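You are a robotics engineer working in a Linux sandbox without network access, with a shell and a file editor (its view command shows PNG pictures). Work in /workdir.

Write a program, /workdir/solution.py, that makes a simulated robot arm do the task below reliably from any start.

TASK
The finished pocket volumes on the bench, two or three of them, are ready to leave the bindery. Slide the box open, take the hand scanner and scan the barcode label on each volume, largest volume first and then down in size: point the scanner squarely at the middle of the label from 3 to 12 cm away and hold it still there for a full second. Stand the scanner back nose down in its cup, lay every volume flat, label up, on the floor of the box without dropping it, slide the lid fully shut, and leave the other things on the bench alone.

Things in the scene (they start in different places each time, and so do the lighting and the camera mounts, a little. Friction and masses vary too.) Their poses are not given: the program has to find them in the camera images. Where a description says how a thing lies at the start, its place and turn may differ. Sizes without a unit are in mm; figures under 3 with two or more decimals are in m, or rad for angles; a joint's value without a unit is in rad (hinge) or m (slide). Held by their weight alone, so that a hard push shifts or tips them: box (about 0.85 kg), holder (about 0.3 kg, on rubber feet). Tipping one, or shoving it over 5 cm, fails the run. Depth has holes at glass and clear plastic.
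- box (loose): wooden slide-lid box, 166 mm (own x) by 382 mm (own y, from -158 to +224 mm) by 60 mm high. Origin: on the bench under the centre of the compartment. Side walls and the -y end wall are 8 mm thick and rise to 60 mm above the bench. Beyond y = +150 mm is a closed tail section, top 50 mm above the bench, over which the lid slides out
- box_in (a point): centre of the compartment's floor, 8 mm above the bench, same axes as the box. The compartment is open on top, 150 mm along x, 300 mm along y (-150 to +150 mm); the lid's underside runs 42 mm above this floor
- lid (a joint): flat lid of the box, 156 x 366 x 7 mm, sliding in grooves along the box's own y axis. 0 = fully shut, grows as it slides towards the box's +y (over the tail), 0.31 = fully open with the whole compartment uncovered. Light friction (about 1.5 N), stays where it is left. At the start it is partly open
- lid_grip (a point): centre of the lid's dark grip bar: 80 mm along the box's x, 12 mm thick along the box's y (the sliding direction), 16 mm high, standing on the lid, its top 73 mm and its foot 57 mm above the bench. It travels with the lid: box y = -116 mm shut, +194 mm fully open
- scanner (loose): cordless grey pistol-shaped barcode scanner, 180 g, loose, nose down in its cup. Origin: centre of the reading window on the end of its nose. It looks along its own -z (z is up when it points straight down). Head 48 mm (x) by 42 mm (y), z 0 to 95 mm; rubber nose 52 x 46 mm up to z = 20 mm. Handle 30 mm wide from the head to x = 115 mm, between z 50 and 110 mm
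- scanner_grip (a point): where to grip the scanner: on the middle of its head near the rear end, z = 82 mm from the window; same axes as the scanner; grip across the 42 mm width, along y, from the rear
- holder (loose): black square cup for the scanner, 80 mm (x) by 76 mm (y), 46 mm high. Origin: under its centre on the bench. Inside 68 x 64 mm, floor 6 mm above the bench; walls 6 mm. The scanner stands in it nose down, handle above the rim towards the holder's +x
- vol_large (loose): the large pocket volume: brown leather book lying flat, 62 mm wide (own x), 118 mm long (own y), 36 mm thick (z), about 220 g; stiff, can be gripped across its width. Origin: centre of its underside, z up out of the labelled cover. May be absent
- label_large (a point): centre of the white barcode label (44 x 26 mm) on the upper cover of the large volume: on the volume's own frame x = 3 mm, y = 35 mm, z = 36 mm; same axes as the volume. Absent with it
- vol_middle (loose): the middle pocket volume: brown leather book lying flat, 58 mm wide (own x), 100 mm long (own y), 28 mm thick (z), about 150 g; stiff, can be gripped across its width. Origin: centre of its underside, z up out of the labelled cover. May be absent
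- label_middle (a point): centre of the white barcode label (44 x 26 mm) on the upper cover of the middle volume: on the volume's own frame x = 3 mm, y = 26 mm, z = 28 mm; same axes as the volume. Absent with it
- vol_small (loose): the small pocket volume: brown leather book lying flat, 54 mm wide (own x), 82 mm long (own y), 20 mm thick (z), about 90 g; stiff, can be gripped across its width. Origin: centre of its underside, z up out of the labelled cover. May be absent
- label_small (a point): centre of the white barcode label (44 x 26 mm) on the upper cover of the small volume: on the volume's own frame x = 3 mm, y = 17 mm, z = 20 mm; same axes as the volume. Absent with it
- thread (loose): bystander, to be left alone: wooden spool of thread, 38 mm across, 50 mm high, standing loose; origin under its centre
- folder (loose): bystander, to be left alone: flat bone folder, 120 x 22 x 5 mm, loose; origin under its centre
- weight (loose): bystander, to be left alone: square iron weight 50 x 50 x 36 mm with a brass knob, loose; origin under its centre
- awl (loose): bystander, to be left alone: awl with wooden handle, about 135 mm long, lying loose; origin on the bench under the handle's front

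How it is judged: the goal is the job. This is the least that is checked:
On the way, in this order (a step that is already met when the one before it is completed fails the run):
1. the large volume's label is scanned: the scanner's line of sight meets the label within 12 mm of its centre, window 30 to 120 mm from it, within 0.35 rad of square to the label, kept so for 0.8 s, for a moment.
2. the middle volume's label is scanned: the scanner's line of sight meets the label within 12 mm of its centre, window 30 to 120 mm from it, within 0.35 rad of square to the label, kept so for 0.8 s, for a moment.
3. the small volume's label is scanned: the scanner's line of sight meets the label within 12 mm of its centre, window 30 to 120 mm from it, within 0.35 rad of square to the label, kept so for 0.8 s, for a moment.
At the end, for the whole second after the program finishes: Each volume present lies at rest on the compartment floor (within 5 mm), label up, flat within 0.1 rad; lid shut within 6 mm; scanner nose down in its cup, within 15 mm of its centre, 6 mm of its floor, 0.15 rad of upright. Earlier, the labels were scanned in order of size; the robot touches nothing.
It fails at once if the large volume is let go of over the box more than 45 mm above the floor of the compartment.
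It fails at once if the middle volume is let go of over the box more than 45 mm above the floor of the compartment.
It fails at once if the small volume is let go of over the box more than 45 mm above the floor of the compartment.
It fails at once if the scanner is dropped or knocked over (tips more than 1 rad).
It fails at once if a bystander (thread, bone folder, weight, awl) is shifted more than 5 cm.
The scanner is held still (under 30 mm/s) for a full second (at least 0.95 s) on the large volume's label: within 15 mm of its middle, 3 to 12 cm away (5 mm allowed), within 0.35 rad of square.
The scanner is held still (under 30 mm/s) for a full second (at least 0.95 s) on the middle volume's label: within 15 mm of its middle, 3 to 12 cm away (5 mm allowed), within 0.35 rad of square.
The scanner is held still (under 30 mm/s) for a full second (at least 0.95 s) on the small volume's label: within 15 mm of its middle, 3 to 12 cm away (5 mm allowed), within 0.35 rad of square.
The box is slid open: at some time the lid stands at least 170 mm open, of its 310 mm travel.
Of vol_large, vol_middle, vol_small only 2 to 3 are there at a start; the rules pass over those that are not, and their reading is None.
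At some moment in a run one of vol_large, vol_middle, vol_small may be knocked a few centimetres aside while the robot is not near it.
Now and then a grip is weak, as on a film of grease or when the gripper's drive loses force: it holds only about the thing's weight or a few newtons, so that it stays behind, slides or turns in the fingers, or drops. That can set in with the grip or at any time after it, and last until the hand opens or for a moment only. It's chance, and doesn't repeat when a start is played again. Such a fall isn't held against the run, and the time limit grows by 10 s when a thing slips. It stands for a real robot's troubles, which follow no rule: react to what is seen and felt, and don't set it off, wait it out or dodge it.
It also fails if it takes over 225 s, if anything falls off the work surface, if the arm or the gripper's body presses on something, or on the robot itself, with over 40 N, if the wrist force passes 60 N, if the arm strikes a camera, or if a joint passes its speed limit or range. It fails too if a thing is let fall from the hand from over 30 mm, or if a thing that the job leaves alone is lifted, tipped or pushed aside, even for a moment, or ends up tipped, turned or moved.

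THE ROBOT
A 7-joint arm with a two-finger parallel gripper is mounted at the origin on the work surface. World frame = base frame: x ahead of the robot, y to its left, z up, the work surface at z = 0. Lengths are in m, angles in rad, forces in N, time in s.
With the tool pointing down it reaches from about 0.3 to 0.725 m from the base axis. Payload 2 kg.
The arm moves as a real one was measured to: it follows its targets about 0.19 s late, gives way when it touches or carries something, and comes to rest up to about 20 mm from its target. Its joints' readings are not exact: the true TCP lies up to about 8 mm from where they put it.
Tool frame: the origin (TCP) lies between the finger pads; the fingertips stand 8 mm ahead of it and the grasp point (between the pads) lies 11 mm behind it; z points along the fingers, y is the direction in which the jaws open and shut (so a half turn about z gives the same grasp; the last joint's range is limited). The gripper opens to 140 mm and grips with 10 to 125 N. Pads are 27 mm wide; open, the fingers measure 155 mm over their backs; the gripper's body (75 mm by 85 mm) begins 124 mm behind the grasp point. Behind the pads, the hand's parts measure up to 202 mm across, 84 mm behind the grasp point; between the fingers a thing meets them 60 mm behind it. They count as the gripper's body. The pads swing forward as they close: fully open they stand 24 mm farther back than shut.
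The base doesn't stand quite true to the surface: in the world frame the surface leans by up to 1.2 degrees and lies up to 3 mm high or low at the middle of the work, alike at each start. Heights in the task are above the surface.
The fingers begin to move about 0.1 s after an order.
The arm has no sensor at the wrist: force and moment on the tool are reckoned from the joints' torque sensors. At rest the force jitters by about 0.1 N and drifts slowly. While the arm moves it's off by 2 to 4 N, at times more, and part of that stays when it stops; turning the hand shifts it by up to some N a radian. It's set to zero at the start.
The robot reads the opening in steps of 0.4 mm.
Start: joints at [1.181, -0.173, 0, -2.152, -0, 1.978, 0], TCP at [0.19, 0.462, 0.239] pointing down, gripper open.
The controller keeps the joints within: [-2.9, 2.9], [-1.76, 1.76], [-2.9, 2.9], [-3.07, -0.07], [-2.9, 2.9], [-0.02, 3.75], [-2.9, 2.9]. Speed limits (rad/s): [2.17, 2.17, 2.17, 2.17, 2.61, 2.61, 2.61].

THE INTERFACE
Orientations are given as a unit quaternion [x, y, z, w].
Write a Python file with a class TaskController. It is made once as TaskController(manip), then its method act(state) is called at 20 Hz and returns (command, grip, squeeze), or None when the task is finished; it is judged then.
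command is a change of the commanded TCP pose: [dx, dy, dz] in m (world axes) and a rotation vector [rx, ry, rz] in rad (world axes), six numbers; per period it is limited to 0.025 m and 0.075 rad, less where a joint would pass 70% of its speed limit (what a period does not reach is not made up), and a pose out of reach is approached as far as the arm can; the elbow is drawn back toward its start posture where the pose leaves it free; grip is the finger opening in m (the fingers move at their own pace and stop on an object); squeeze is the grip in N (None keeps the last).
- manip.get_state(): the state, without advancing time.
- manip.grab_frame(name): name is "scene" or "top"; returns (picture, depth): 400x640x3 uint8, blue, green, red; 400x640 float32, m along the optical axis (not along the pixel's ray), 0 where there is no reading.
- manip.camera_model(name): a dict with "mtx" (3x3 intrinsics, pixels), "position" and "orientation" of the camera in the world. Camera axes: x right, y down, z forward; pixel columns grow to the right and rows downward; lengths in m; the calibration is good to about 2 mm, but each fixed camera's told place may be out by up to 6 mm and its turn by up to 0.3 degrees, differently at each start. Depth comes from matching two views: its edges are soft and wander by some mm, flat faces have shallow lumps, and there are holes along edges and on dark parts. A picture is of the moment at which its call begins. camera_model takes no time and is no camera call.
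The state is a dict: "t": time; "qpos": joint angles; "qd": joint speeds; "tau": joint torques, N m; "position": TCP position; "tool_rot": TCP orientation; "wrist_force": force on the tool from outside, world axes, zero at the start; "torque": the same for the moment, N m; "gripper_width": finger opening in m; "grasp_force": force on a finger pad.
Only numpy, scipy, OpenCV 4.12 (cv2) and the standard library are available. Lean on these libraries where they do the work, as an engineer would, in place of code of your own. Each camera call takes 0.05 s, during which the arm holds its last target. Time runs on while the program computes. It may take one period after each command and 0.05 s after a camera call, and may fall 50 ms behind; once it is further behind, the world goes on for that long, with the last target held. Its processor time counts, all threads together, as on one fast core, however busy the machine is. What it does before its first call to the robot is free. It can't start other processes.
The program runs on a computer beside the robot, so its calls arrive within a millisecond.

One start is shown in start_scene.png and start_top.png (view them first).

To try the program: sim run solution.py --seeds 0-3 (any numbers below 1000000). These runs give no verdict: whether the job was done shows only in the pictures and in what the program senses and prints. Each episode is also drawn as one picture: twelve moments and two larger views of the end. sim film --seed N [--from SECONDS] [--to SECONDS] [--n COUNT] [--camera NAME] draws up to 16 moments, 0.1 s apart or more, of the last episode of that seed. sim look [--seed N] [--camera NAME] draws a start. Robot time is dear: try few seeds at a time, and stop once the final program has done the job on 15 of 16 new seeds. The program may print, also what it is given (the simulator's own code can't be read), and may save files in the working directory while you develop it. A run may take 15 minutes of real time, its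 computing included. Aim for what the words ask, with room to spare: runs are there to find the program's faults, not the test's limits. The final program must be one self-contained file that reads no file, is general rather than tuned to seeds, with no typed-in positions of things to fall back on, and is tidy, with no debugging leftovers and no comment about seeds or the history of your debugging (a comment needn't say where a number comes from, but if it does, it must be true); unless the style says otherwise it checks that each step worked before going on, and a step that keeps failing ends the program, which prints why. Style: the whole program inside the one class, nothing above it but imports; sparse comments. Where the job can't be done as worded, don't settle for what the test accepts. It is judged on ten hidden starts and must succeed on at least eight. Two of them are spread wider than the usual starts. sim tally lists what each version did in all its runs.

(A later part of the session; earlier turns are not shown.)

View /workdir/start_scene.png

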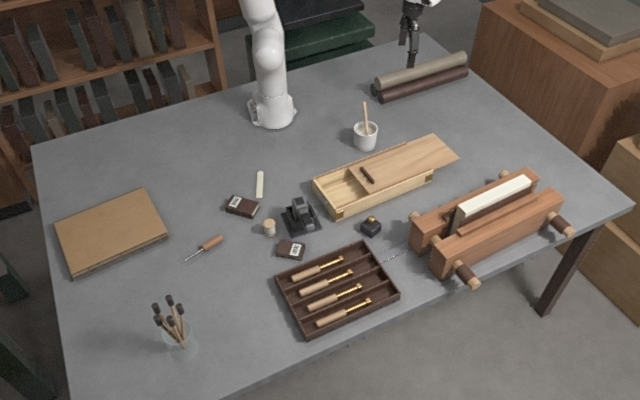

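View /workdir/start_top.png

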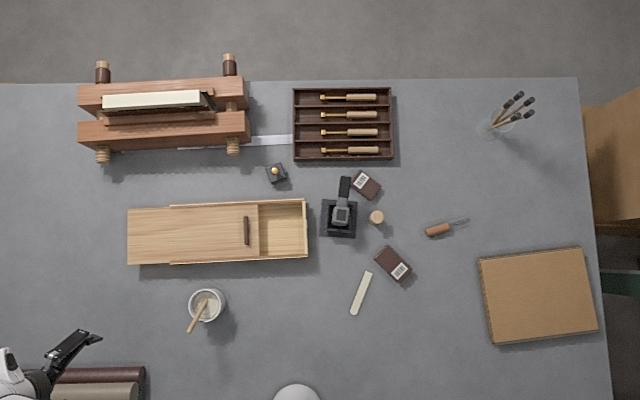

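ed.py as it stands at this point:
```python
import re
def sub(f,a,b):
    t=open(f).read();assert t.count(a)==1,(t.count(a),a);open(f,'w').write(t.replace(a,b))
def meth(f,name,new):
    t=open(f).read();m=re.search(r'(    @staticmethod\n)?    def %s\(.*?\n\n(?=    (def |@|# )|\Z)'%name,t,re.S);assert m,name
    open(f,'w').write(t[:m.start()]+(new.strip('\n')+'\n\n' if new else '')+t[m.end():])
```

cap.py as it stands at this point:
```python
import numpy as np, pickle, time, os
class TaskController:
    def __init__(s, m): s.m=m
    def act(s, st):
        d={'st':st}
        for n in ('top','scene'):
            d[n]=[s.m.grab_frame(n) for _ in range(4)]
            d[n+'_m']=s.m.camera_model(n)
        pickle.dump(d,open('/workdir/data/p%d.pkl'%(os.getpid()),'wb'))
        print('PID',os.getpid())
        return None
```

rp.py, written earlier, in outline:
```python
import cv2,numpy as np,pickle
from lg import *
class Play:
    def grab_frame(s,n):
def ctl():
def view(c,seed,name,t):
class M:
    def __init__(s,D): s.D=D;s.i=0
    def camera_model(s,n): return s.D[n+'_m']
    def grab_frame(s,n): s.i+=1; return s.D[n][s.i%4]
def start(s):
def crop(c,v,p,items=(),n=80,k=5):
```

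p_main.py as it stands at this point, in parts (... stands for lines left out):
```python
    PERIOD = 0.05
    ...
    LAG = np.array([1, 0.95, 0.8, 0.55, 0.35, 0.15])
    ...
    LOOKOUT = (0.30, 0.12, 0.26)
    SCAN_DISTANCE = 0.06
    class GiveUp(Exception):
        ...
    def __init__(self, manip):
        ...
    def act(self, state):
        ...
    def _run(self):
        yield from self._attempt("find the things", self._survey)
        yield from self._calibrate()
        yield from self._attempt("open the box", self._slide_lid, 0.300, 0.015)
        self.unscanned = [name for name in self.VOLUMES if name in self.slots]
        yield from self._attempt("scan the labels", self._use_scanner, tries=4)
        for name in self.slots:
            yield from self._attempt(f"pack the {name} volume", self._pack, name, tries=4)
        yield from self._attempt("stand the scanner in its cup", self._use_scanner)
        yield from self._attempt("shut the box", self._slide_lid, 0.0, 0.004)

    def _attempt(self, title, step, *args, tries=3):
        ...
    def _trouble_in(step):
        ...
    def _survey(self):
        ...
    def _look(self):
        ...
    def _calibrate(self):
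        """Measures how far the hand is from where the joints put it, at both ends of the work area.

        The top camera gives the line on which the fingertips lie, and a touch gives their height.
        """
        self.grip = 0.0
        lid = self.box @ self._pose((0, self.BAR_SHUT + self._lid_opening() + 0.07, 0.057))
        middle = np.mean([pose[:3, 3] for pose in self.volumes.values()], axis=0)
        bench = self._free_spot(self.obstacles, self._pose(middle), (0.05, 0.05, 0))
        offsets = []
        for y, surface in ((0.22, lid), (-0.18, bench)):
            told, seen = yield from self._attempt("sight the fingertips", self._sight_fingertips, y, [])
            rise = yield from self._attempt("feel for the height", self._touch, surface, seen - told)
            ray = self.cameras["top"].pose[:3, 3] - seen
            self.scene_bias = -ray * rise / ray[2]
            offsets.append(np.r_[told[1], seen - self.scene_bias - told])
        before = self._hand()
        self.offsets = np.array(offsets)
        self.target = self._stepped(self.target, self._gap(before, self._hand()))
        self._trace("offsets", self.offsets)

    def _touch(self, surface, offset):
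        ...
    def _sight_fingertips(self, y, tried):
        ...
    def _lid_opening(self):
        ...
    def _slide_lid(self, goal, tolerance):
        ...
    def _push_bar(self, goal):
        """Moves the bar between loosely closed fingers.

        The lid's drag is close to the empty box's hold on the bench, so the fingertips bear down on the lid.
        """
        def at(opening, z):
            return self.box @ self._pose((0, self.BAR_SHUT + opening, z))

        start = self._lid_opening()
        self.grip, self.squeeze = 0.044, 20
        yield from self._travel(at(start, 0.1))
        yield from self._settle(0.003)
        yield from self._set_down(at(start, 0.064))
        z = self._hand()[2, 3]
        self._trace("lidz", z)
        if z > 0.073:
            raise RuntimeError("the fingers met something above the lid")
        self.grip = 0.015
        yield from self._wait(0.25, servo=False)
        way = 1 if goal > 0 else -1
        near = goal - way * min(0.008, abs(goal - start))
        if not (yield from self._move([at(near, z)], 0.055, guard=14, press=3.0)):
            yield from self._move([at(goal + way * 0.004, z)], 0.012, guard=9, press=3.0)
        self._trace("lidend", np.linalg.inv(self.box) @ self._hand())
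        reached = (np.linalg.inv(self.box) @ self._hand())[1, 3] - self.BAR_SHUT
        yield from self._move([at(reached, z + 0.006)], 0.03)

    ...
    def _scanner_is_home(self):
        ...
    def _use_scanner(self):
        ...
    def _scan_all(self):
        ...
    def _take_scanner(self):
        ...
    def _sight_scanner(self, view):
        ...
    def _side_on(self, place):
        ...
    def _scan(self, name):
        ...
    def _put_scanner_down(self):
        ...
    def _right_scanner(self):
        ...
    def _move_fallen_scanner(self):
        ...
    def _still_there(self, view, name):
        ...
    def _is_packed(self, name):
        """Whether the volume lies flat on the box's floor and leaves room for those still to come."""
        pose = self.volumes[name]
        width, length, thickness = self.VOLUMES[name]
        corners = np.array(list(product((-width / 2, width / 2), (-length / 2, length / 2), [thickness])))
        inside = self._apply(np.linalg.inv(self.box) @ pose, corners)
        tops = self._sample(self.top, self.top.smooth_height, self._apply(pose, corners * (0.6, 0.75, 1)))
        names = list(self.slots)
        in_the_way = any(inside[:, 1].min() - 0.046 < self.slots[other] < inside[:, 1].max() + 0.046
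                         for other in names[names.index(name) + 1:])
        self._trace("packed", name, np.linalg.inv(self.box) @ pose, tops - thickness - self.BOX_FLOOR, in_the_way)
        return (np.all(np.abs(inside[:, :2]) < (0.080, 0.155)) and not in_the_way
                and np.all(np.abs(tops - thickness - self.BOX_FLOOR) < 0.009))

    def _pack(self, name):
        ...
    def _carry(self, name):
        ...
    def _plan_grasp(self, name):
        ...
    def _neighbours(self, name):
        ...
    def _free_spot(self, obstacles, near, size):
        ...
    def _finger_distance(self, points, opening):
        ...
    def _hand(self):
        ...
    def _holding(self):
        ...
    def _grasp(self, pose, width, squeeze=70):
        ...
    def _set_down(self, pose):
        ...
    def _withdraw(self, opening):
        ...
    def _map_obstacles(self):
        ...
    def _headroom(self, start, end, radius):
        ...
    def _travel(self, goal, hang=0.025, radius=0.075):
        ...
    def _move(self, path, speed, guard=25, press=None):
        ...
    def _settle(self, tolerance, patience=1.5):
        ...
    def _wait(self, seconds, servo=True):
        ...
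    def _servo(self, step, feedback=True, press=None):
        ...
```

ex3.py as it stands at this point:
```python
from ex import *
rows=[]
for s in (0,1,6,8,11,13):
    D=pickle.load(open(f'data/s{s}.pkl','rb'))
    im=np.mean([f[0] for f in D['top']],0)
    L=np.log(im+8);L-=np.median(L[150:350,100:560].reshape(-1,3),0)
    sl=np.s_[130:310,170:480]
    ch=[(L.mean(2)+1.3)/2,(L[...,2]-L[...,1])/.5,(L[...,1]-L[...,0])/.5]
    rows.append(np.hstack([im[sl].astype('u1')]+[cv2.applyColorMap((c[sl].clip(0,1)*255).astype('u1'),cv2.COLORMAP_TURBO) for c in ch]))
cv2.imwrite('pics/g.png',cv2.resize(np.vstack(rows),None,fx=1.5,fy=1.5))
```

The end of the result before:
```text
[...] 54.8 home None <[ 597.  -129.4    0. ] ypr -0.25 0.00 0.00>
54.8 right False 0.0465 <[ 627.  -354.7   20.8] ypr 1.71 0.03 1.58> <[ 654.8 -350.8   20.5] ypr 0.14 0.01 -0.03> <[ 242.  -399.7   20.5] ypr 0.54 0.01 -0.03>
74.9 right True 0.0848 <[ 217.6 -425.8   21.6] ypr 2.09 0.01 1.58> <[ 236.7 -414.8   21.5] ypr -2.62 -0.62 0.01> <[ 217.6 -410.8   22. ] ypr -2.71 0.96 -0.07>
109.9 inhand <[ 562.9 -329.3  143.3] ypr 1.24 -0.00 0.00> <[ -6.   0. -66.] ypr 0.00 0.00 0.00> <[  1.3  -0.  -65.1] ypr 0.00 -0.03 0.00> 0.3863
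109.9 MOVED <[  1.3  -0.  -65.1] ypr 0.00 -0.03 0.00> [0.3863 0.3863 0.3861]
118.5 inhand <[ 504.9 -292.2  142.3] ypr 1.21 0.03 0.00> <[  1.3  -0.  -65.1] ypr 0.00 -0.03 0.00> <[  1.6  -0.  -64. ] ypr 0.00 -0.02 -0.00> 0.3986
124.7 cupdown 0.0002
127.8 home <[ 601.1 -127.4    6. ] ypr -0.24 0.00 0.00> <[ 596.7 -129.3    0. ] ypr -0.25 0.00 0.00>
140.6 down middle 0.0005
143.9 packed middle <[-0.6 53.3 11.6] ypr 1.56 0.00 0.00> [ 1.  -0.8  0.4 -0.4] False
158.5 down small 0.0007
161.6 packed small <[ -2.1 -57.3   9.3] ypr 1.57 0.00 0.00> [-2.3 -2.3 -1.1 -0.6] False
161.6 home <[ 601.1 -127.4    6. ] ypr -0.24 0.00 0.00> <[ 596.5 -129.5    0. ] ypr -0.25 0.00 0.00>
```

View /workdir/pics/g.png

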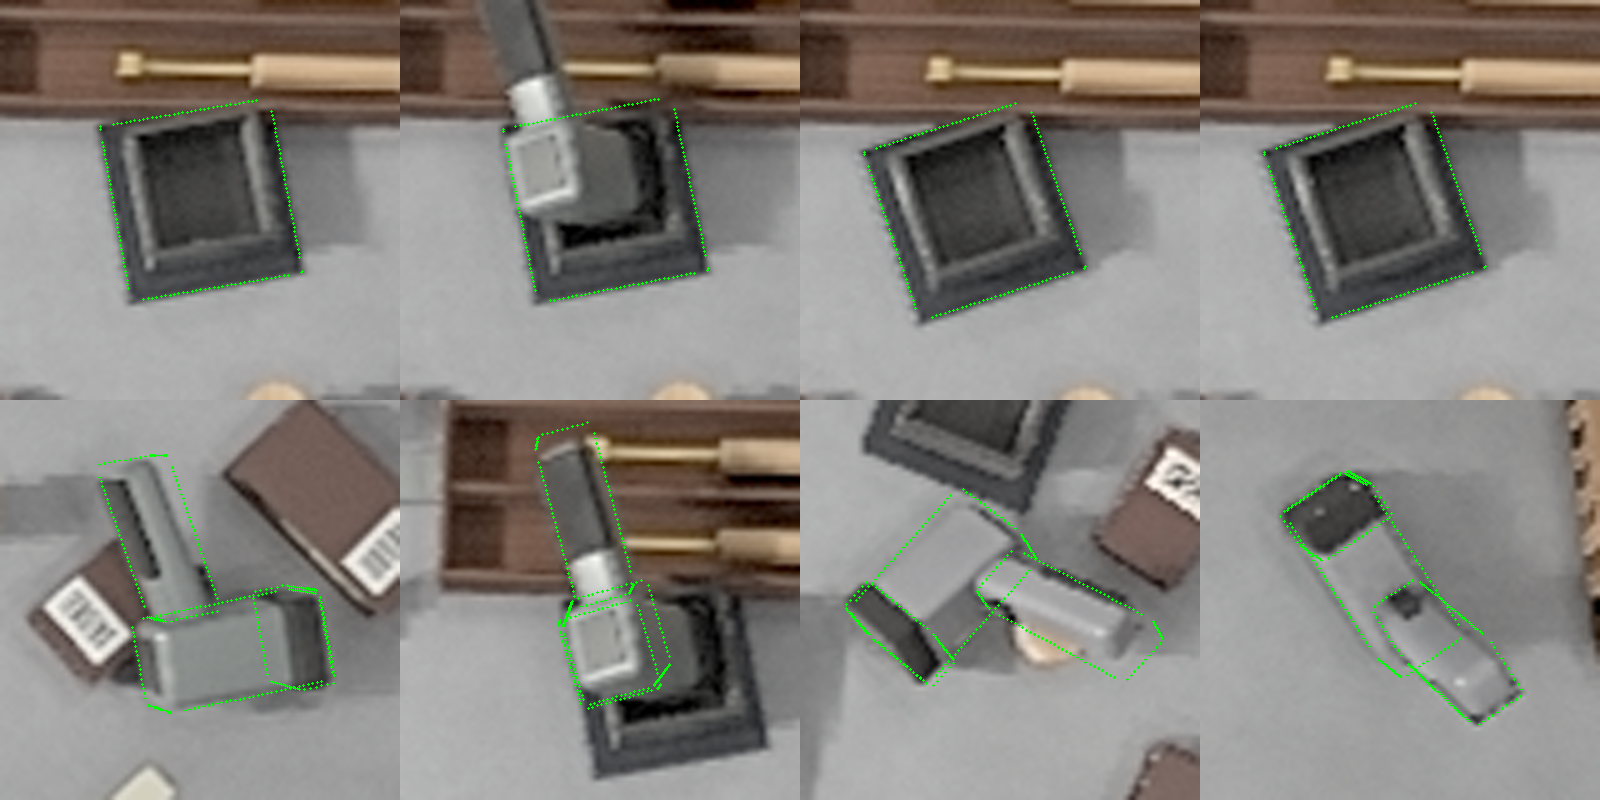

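```bash
cd /workdir; python3 - <<'E'
from ed import *
sub('p_main.py','''        def at(opening, z):
            return self.box @ self._pose((0, self.BAR_SHUT + opening, z))
''','''        # The fingers slant outwards if the bar's travel ends near the edge of the arm's reach.
        farthest = np.linalg.norm(self._apply(self.box, [(0, 0.194, 0)]))
        slant = np.clip(4 * (farthest - 0.72), 0, 0.4)

        def at(opening, z):
            return self.box @ self._pose((0, self.BAR_SHUT + opening, z), pitch=-slant)
''')
sub('p_main.py','''        yield from self._set_down(at(start, 0.064))
        z = self._hand()[2, 3]
        self._trace("lidz", z)
        if z > 0.073:
            raise RuntimeError("the fingers met something above the lid")
''','''        if (yield from self._set_down(at(start, 0.064 + 0.012 * slant))) > 0.009:
            raise RuntimeError("the fingers met something above the lid")
        z = self._hand()[2, 3]
        self._trace("lidz", z, slant)
''')
sub('p_main.py','goal + way * 0.004','goal + way * 0.006')
sub('p_main.py','self._slide_lid, 0.300, 0.015','self._slide_lid, 0.297, 0.018')
sub('p_main.py','self.BAR_SHUT + self._lid_opening() + 0.07','self._find_bar(self.top, self.box)[0] + 0.07')
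sub('p_main.py','''        self._trace("packed", name,''','''        raised = tops - thickness - self.BOX_FLOOR
        self._trace("packed", name,''')
sub('p_main.py','''        return (np.all(np.abs(inside[:, :2]) < (0.080, 0.155)) and not in_the_way
                and np.all(np.abs(tops - thickness - self.BOX_FLOOR) < 0.009))''','''        return np.all(np.abs(inside[:, :2]) < (0.080, 0.155)) and raised.max() < 0.008 and not in_the_way''')
meth('p_main.py','_pack','''
    def _next_to_pack(self, last):
        """The first volume, up to and including last, that is seen out of place."""
        self.box = self._refit_box(self.top, self.box)
        self.volumes = self._find_volumes(self.top)
        names = list(self.slots)
        for name in names[:names.index(last) + 1]:
            if name in self.volumes and not self._is_packed(name):
                return name

    def _pack(self, last):
        name = self._next_to_pack(last)
        trouble = (yield from self._trouble_in(self._carry(name))) if name else None
        yield from self._withdraw(self.VOLUMES[name or last][0] + 0.014)
        name = self._next_to_pack(last)
        if name:
            raise trouble or RuntimeError(f"the {name} volume does not lie in its place yet")
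        if last not in self.volumes:
            raise RuntimeError("it is not to be seen label up")
''')
E
sim run cap.py --seeds 100-139 > cap.log; python3 - <<'E'
import re,os
for s,p in re.findall(r'seed (\d+):.*?PID (\d+)',open('cap.log').read(),re.S): os.rename(f'data/p{p}.pkl',f'data/s{s}.pkl')
E
cat > t8.py <<'E'
from rp import *
ims=[]
for s in range(100,140):
    c=ctl();T=[];c._trace=lambda *a:T.append(a);c.manip=M(pickle.load(open(f'data/s{s}.pkl','rb')));c.state=c.manip.D['st']
    try:
        list(c._survey());bar,bs=c._find_bar(c.top,c.box)
        for n in c.volumes: c._plan_grasp(n);c._still_there(c.scene,n)
        g=lambda k:[t for t in T if t[0]==k]
        best={n:max(m[0] for m in g('volumes')[0][1] if m[2]==n) for n in c.volumes}
        print(s,'box',c.box[:2,3]*1e3,'%.2f bar %.2f'%(g('box')[0][1],bs),'sc',[(round(float(t[1]),2),round((t[2]-t[3])*1e3)) for t in g('scanner')],(np.linalg.inv(c.cup)@c.scanner)[:2,3]*1e3,'al %.2f'%g('align')[1][2],
          ' '.join('%s:%.2f z%.0f t%.1f r%.0f s%.2f'%(n[0],best[n],p[2,3]*1e3,c._tilt(p),min(99,a[2]*1e3),b[3]) for (n,p),a,b in zip(c.volumes.items(),g('grasp'),g('there'))),len(c.doubted))
        it=[(c.box,[c.BOX_RIM]),(c.box@c._pose((0,bar,0)),[c.BAR]),(c.scanner,[c.PANEL,c.SLEEVE])]+[(p,[((0,0,c.VOLUMES[n][2]),(*c.VOLUMES[n][:2],0))]) for n,p in c.volumes.items()]
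    except RuntimeError as e: print(s,'FAIL',e,[t for t in T if t[0]=='scanner']);it=[]
    ims.append(crop(c,c.top,(.5,-.05,0),it,400,1)[120:330])
sheet(ims,5)
E
OMP_NUM_THREADS=1 python3 t8.py
```

View /workdir/pics/g.png

```text
100 box [518.4 237.7] 0.33 bar 0.32 sc [(0.44, -2), (0.22, 7)] [-2.   3.8] al 0.31 m:0.35 z0 t0.0 r59 s0.33 l:0.33 z0 t0.0 r19 s0.30 0
101 box [526.8 157.1] 0.39 bar 0.42 sc [(0.19, -18), (0.4, -2)] [-1.5 -1.1] al 0.33 l:0.42 z0 t0.0 r14 s0.34 s:0.42 z0 t0.0 r73 s0.32 0
102 box [480.8 115.2] 0.39 bar 0.37 sc [(0.53, -3), (0.31, 9)] [-1.5 -1.1] al 0.34 s:0.41 z0 t0.0 r20 s0.36 l:0.40 z0 t0.0 r17 s0.32 0
103 box [514.  287.6] 0.39 bar 0.44 sc [(0.59, 0), (0.34, 5)] [-0.5  1.6] al 0.31 m:0.37 z0 t0.0 r43 s0.35 l:0.36 z0 t0.0 r21 s0.30 s:0.35 z0 t0.0 r38 s0.30 0
104 box [587.3 322.6] 0.36 bar 0.37 sc [(0.56, -4), (0.34, 8)] [ 4.8 -1.5] al 0.29 m:0.40 z0 t0.0 r15 s0.28 l:0.38 z0 t0.0 r11 s0.31 0
105 box [538.5 210.1] 0.41 bar 0.31 sc [(0.58, 0), (0.34, 10)] [-1.7  1.6] al 0.33 m:0.43 z0 t0.0 r25 s0.33 l:0.40 z0 t0.0 r18 s0.32 0
106 box [508.2 236. ] 0.37 bar 0.50 sc [(0.36, 4), (0.59, -1)] [-3.1  1.7] al 0.31 s:0.39 z0 t0.0 r18 s0.33 m:0.39 z0 t0.0 r33 s0.30 0
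107 box [459.6 272.7] 0.34 bar 0.47 sc [(0.2, 8), (0.43, -4)] [ 1.2 -1.3] al 0.28 s:0.36 z0 t0.0 r16 s0.30 m:0.34 z0 t0.0 r99 s0.28 0
108 box [455. 241.] 0.37 bar 0.44 sc [(0.52, 0), (0.29, 3)] [1.2 1.9] al 0.35 l:0.39 z0 t0.0 r32 s0.36 s:0.38 z0 t0.0 r38 s0.36 m:0.35 z0 t0.0 r26 s0.35 0
109 box [466.6 273.8] 0.35 bar 0.40 sc [(0.41, 7), (0.6, -2)] [2.  4.2] al 0.31 m:0.39 z0 t0.0 r49 s0.28 s:0.38 z0 t0.0 r27 s0.33 l:0.37 z0 t0.0 r17 s0.34 0
110 box [561.8 171.1] 0.40 bar 0.40 sc [(0.64, -5), (0.39, 11)] [ 1.9 -1. ] al 0.33 l:0.41 z0 t0.0 r24 s0.34 m:0.41 z0 t0.0 r31 s0.34 s:0.39 z0 t0.0 r37 s0.32 0
111 box [561.7 204.7] 0.44 bar 0.37 sc [(0.38, 11), (0.55, 0)] [-1.8  0.3] al 0.32 m:0.41 z0 t0.0 r38 s0.34 l:0.40 z0 t0.0 r80 s0.31 0
112 box [566.1 237.3] 0.36 bar 0.38 sc [(0.28, 7), (0.52, -2)] [ 1.  -1.3] al 0.33 m:0.42 z0 t0.0 r58 s0.34 l:0.38 z0 t0.0 r33 s0.32 0
113 box [490.2 340.9] 0.31 bar 0.33 sc [(0.41, -3), (0.25, 3)] [0.6 1.8] al 0.32 m:0.40 z0 t0.0 r17 s0.35 s:0.39 z0 t0.0 r10 s0.33 l:0.37 z0 t0.0 r5 s0.31 0
114 box [532.2 268.9] 0.33 bar 0.39 sc [(0.58, -2), (0.34, 7)] [-2.7 -2. ] al 0.31 s:0.43 z0 t0.0 r35 s0.32 m:0.42 z0 t0.0 r14 s0.32 l:0.41 z0 t0.0 r53 s0.31 0
115 box [585.1 264.1] 0.31 bar 0.40 sc [(0.29, 6), (0.53, -1)] [-0.5 -0.8] al 0.28 s:0.37 z0 t0.0 r40 s0.28 l:0.37 z0 t0.0 r10 s0.30 0
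116 box [617.3 310.9] 0.29 bar 0.37 sc [(0.2, 10), (0.35, -2)] [ 0.4 -0.4] al 0.32 s:0.39 z0 t0.0 r14 s0.31 m:0.39 z0 t0.0 r55 s0.34 l:0.35 z0 t0.0 r44 s0.30 0
117 box [484.8 181.6] 0.38 bar 0.33 sc [(0.23, 7), (0.45, -2)] [-0.2  3. ] al 0.30 m:0.43 z0 t0.0 r14 s0.31 l:0.39 z0 t0.0 r13 s0.29 0
118 FAIL the scanner was not found []
119 box [565.  156.6] 0.39 bar 0.50 sc [(0.18, 4), (0.36, -4)] [ 1.6 -1.5] al 0.35 m:0.44 z0 t0.0 r25 s0.37 s:0.44 z0 t0.0 r29 s0.37 l:0.40 z0 t0.0 r58 s0.32 0
120 box [582.2 228.6] 0.37 bar 0.34 sc [(0.5, 1), (0.27, 1)] [-0.2 -1.4] al 0.29 l:0.39 z0 t0.0 r33 s0.29 s:0.38 z0 t0.0 r44 s0.28 m:0.38 z0 t0.0 r49 s0.32 0
121 box [451.6 131.3] 0.39 bar 0.29 sc [(0.19, 4), (0.38, 2)] [-3.1  2.3] al 0.31 m:0.39 z0 t0.0 r41 s0.30 s:0.38 z0 t0.0 r33 s0.30 l:0.38 z0 t0.0 r17 s0.33 0
122 box [517.6 185.4] 0.38 bar 0.35 sc [(0.39, 1), (0.24, 3)] [ 2.2 -1. ] al 0.35 l:0.36 z0 t0.0 r9 s0.35 m:0.35 z0 t0.0 r78 s0.35 0
123 box [476.8 262.1] 0.37 bar 0.36 sc [(0.4, -3), (0.22, 8)] [1.8 1.4] al 0.33 m:0.40 z0 t0.0 r43 s0.34 l:0.40 z0 t0.0 r61 s0.35 s:0.39 z0 t0.0 r62 s0.33 0
124 box [553.9 176.7] 0.42 bar 0.44 sc [(0.22, 1), (0.42, 2)] [0.1 1. ] al 0.34 s:0.44 z0 t0.0 r50 s0.34 m:0.43 z0 t0.0 r60 s0.36 l:0.42 z0 t0.0 r20 s0.32 0
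125 FAIL fewer than two volumes were found []
126 box [492.8 142.4] 0.40 bar 0.25 sc [(0.23, 16), (0.53, -2)] [-2.4  3.4] al 0.32 m:0.41 z0 t0.0 r38 s0.32 s:0.39 z0 t0.0 r33 s0.33 l:0.39 z0 t0.0 r42 s0.32 0
127 box [475.2 104.8] 0.37 bar 0.40 sc [(0.33, 11), (0.55, -6)] [0.8 3.6] al 0.29 m:0.39 z0 t0.0 r10 s0.29 l:0.37 z0 t0.0 r3 s0.29 0
128 box [562.7 282.8] 0.38 bar 0.33 sc [(0.45, -3), (0.23, 5)] [-1.   3.2] al 0.27 l:0.39 z0 t0.0 r58 s0.30 s:0.39 z0 t0.0 r64 s0.32 m:0.34 z0 t0.0 r60 s0.29 0
129 box [542.4 284.3] 0.38 bar 0.36 sc [(0.48, -1), (0.26, 5)] [-0.6 -0.8] al 0.29 s:0.39 z0 t0.0 r52 s0.30 l:0.36 z0 t0.0 r25 s0.31 m:0.34 z0 t0.0 r16 s0.28 0
130 box [543.9  78.3] 0.40 bar 0.28 sc [(0.57, -3), (0.31, 7)] [-3.4  1. ] al 0.29 s:0.39 z0 t0.0 r26 s0.30 m:0.37 z0 t0.0 r11 s0.29 l:0.36 z0 t0.0 r6 s0.30 0
131 box [488.9 154.2] 0.41 bar 0.44 sc [(0.19, 10), (0.44, -3)] [1.7 1.1] al 0.31 s:0.41 z0 t0.0 r13 s0.33 m:0.40 z0 t0.0 r31 s0.32 l:0.40 z0 t0.0 r40 s0.30 0
132 box [517.9 120.7] 0.41 bar 0.46 sc [(0.47, 1), (0.31, 6)] [-1.6  4.2] al 0.30 s:0.37 z0 t0.0 r37 s0.32 m:0.37 z0 t0.0 r42 s0.28 0
133 box [635.8 259.9] 0.31 bar 0.35 sc [(0.26, 6), (0.45, -1)] [-0.1  2.7] al 0.30 m:0.41 z0 t0.0 r53 s0.31 s:0.41 z0 t0.0 r31 s0.32 l:0.38 z0 t0.0 r36 s0.33 0
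134 box [463.7 286.3] 0.34 bar 0.37 sc [(0.31, 9), (0.51, -4)] [-1.3  1.9] al 0.30 s:0.41 z0 t0.0 r99 s0.32 l:0.35 z0 t0.0 r13 s0.28 m:0.35 z0 t0.0 r19 s0.30 0
135 box [637.2 264.4] 0.31 bar 0.38 sc [(0.52, -5), (0.29, 8)] [1.  0.2] al 0.25 l:0.38 z0 t0.0 r11 s0.25 s:0.37 z0 t0.0 r59 s0.26 m:0.35 z0 t0.0 r10 s0.24 0
136 box [488.1 274.8] 0.34 bar 0.36 sc [(0.18, 11), (0.42, -5)] [1.2 0.7] al 0.32 l:0.38 z0 t0.0 r24 s0.33 m:0.37 z0 t0.0 r10 s0.34 0
137 box [515.6 257.6] 0.38 bar 0.42 sc [(0.33, 8), (0.54, -4)] [-0.3  3.3] al 0.30 s:0.40 z0 t0.0 r52 s0.29 l:0.39 z0 t0.0 r72 s0.32 0
138 box [545.2 321.8] 0.30 bar 0.31 sc [(0.19, 5), (0.39, -1)] [-0.4  0. ] al 0.27 s:0.33 z0 t0.0 r67 s0.29 m:0.32 z0 t0.0 r36 s0.26 l:0.31 z0 t0.0 r12 s0.30 0
139 box [528.4 111.6] 0.36 bar 0.31 sc [(0.56, -3), (0.35, 7)] [ 1.4 -2. ] al 0.28 s:0.34 z0 t0.0 r45 s0.29 l:0.33 z0 t0.0 r22 s0.28 0
```

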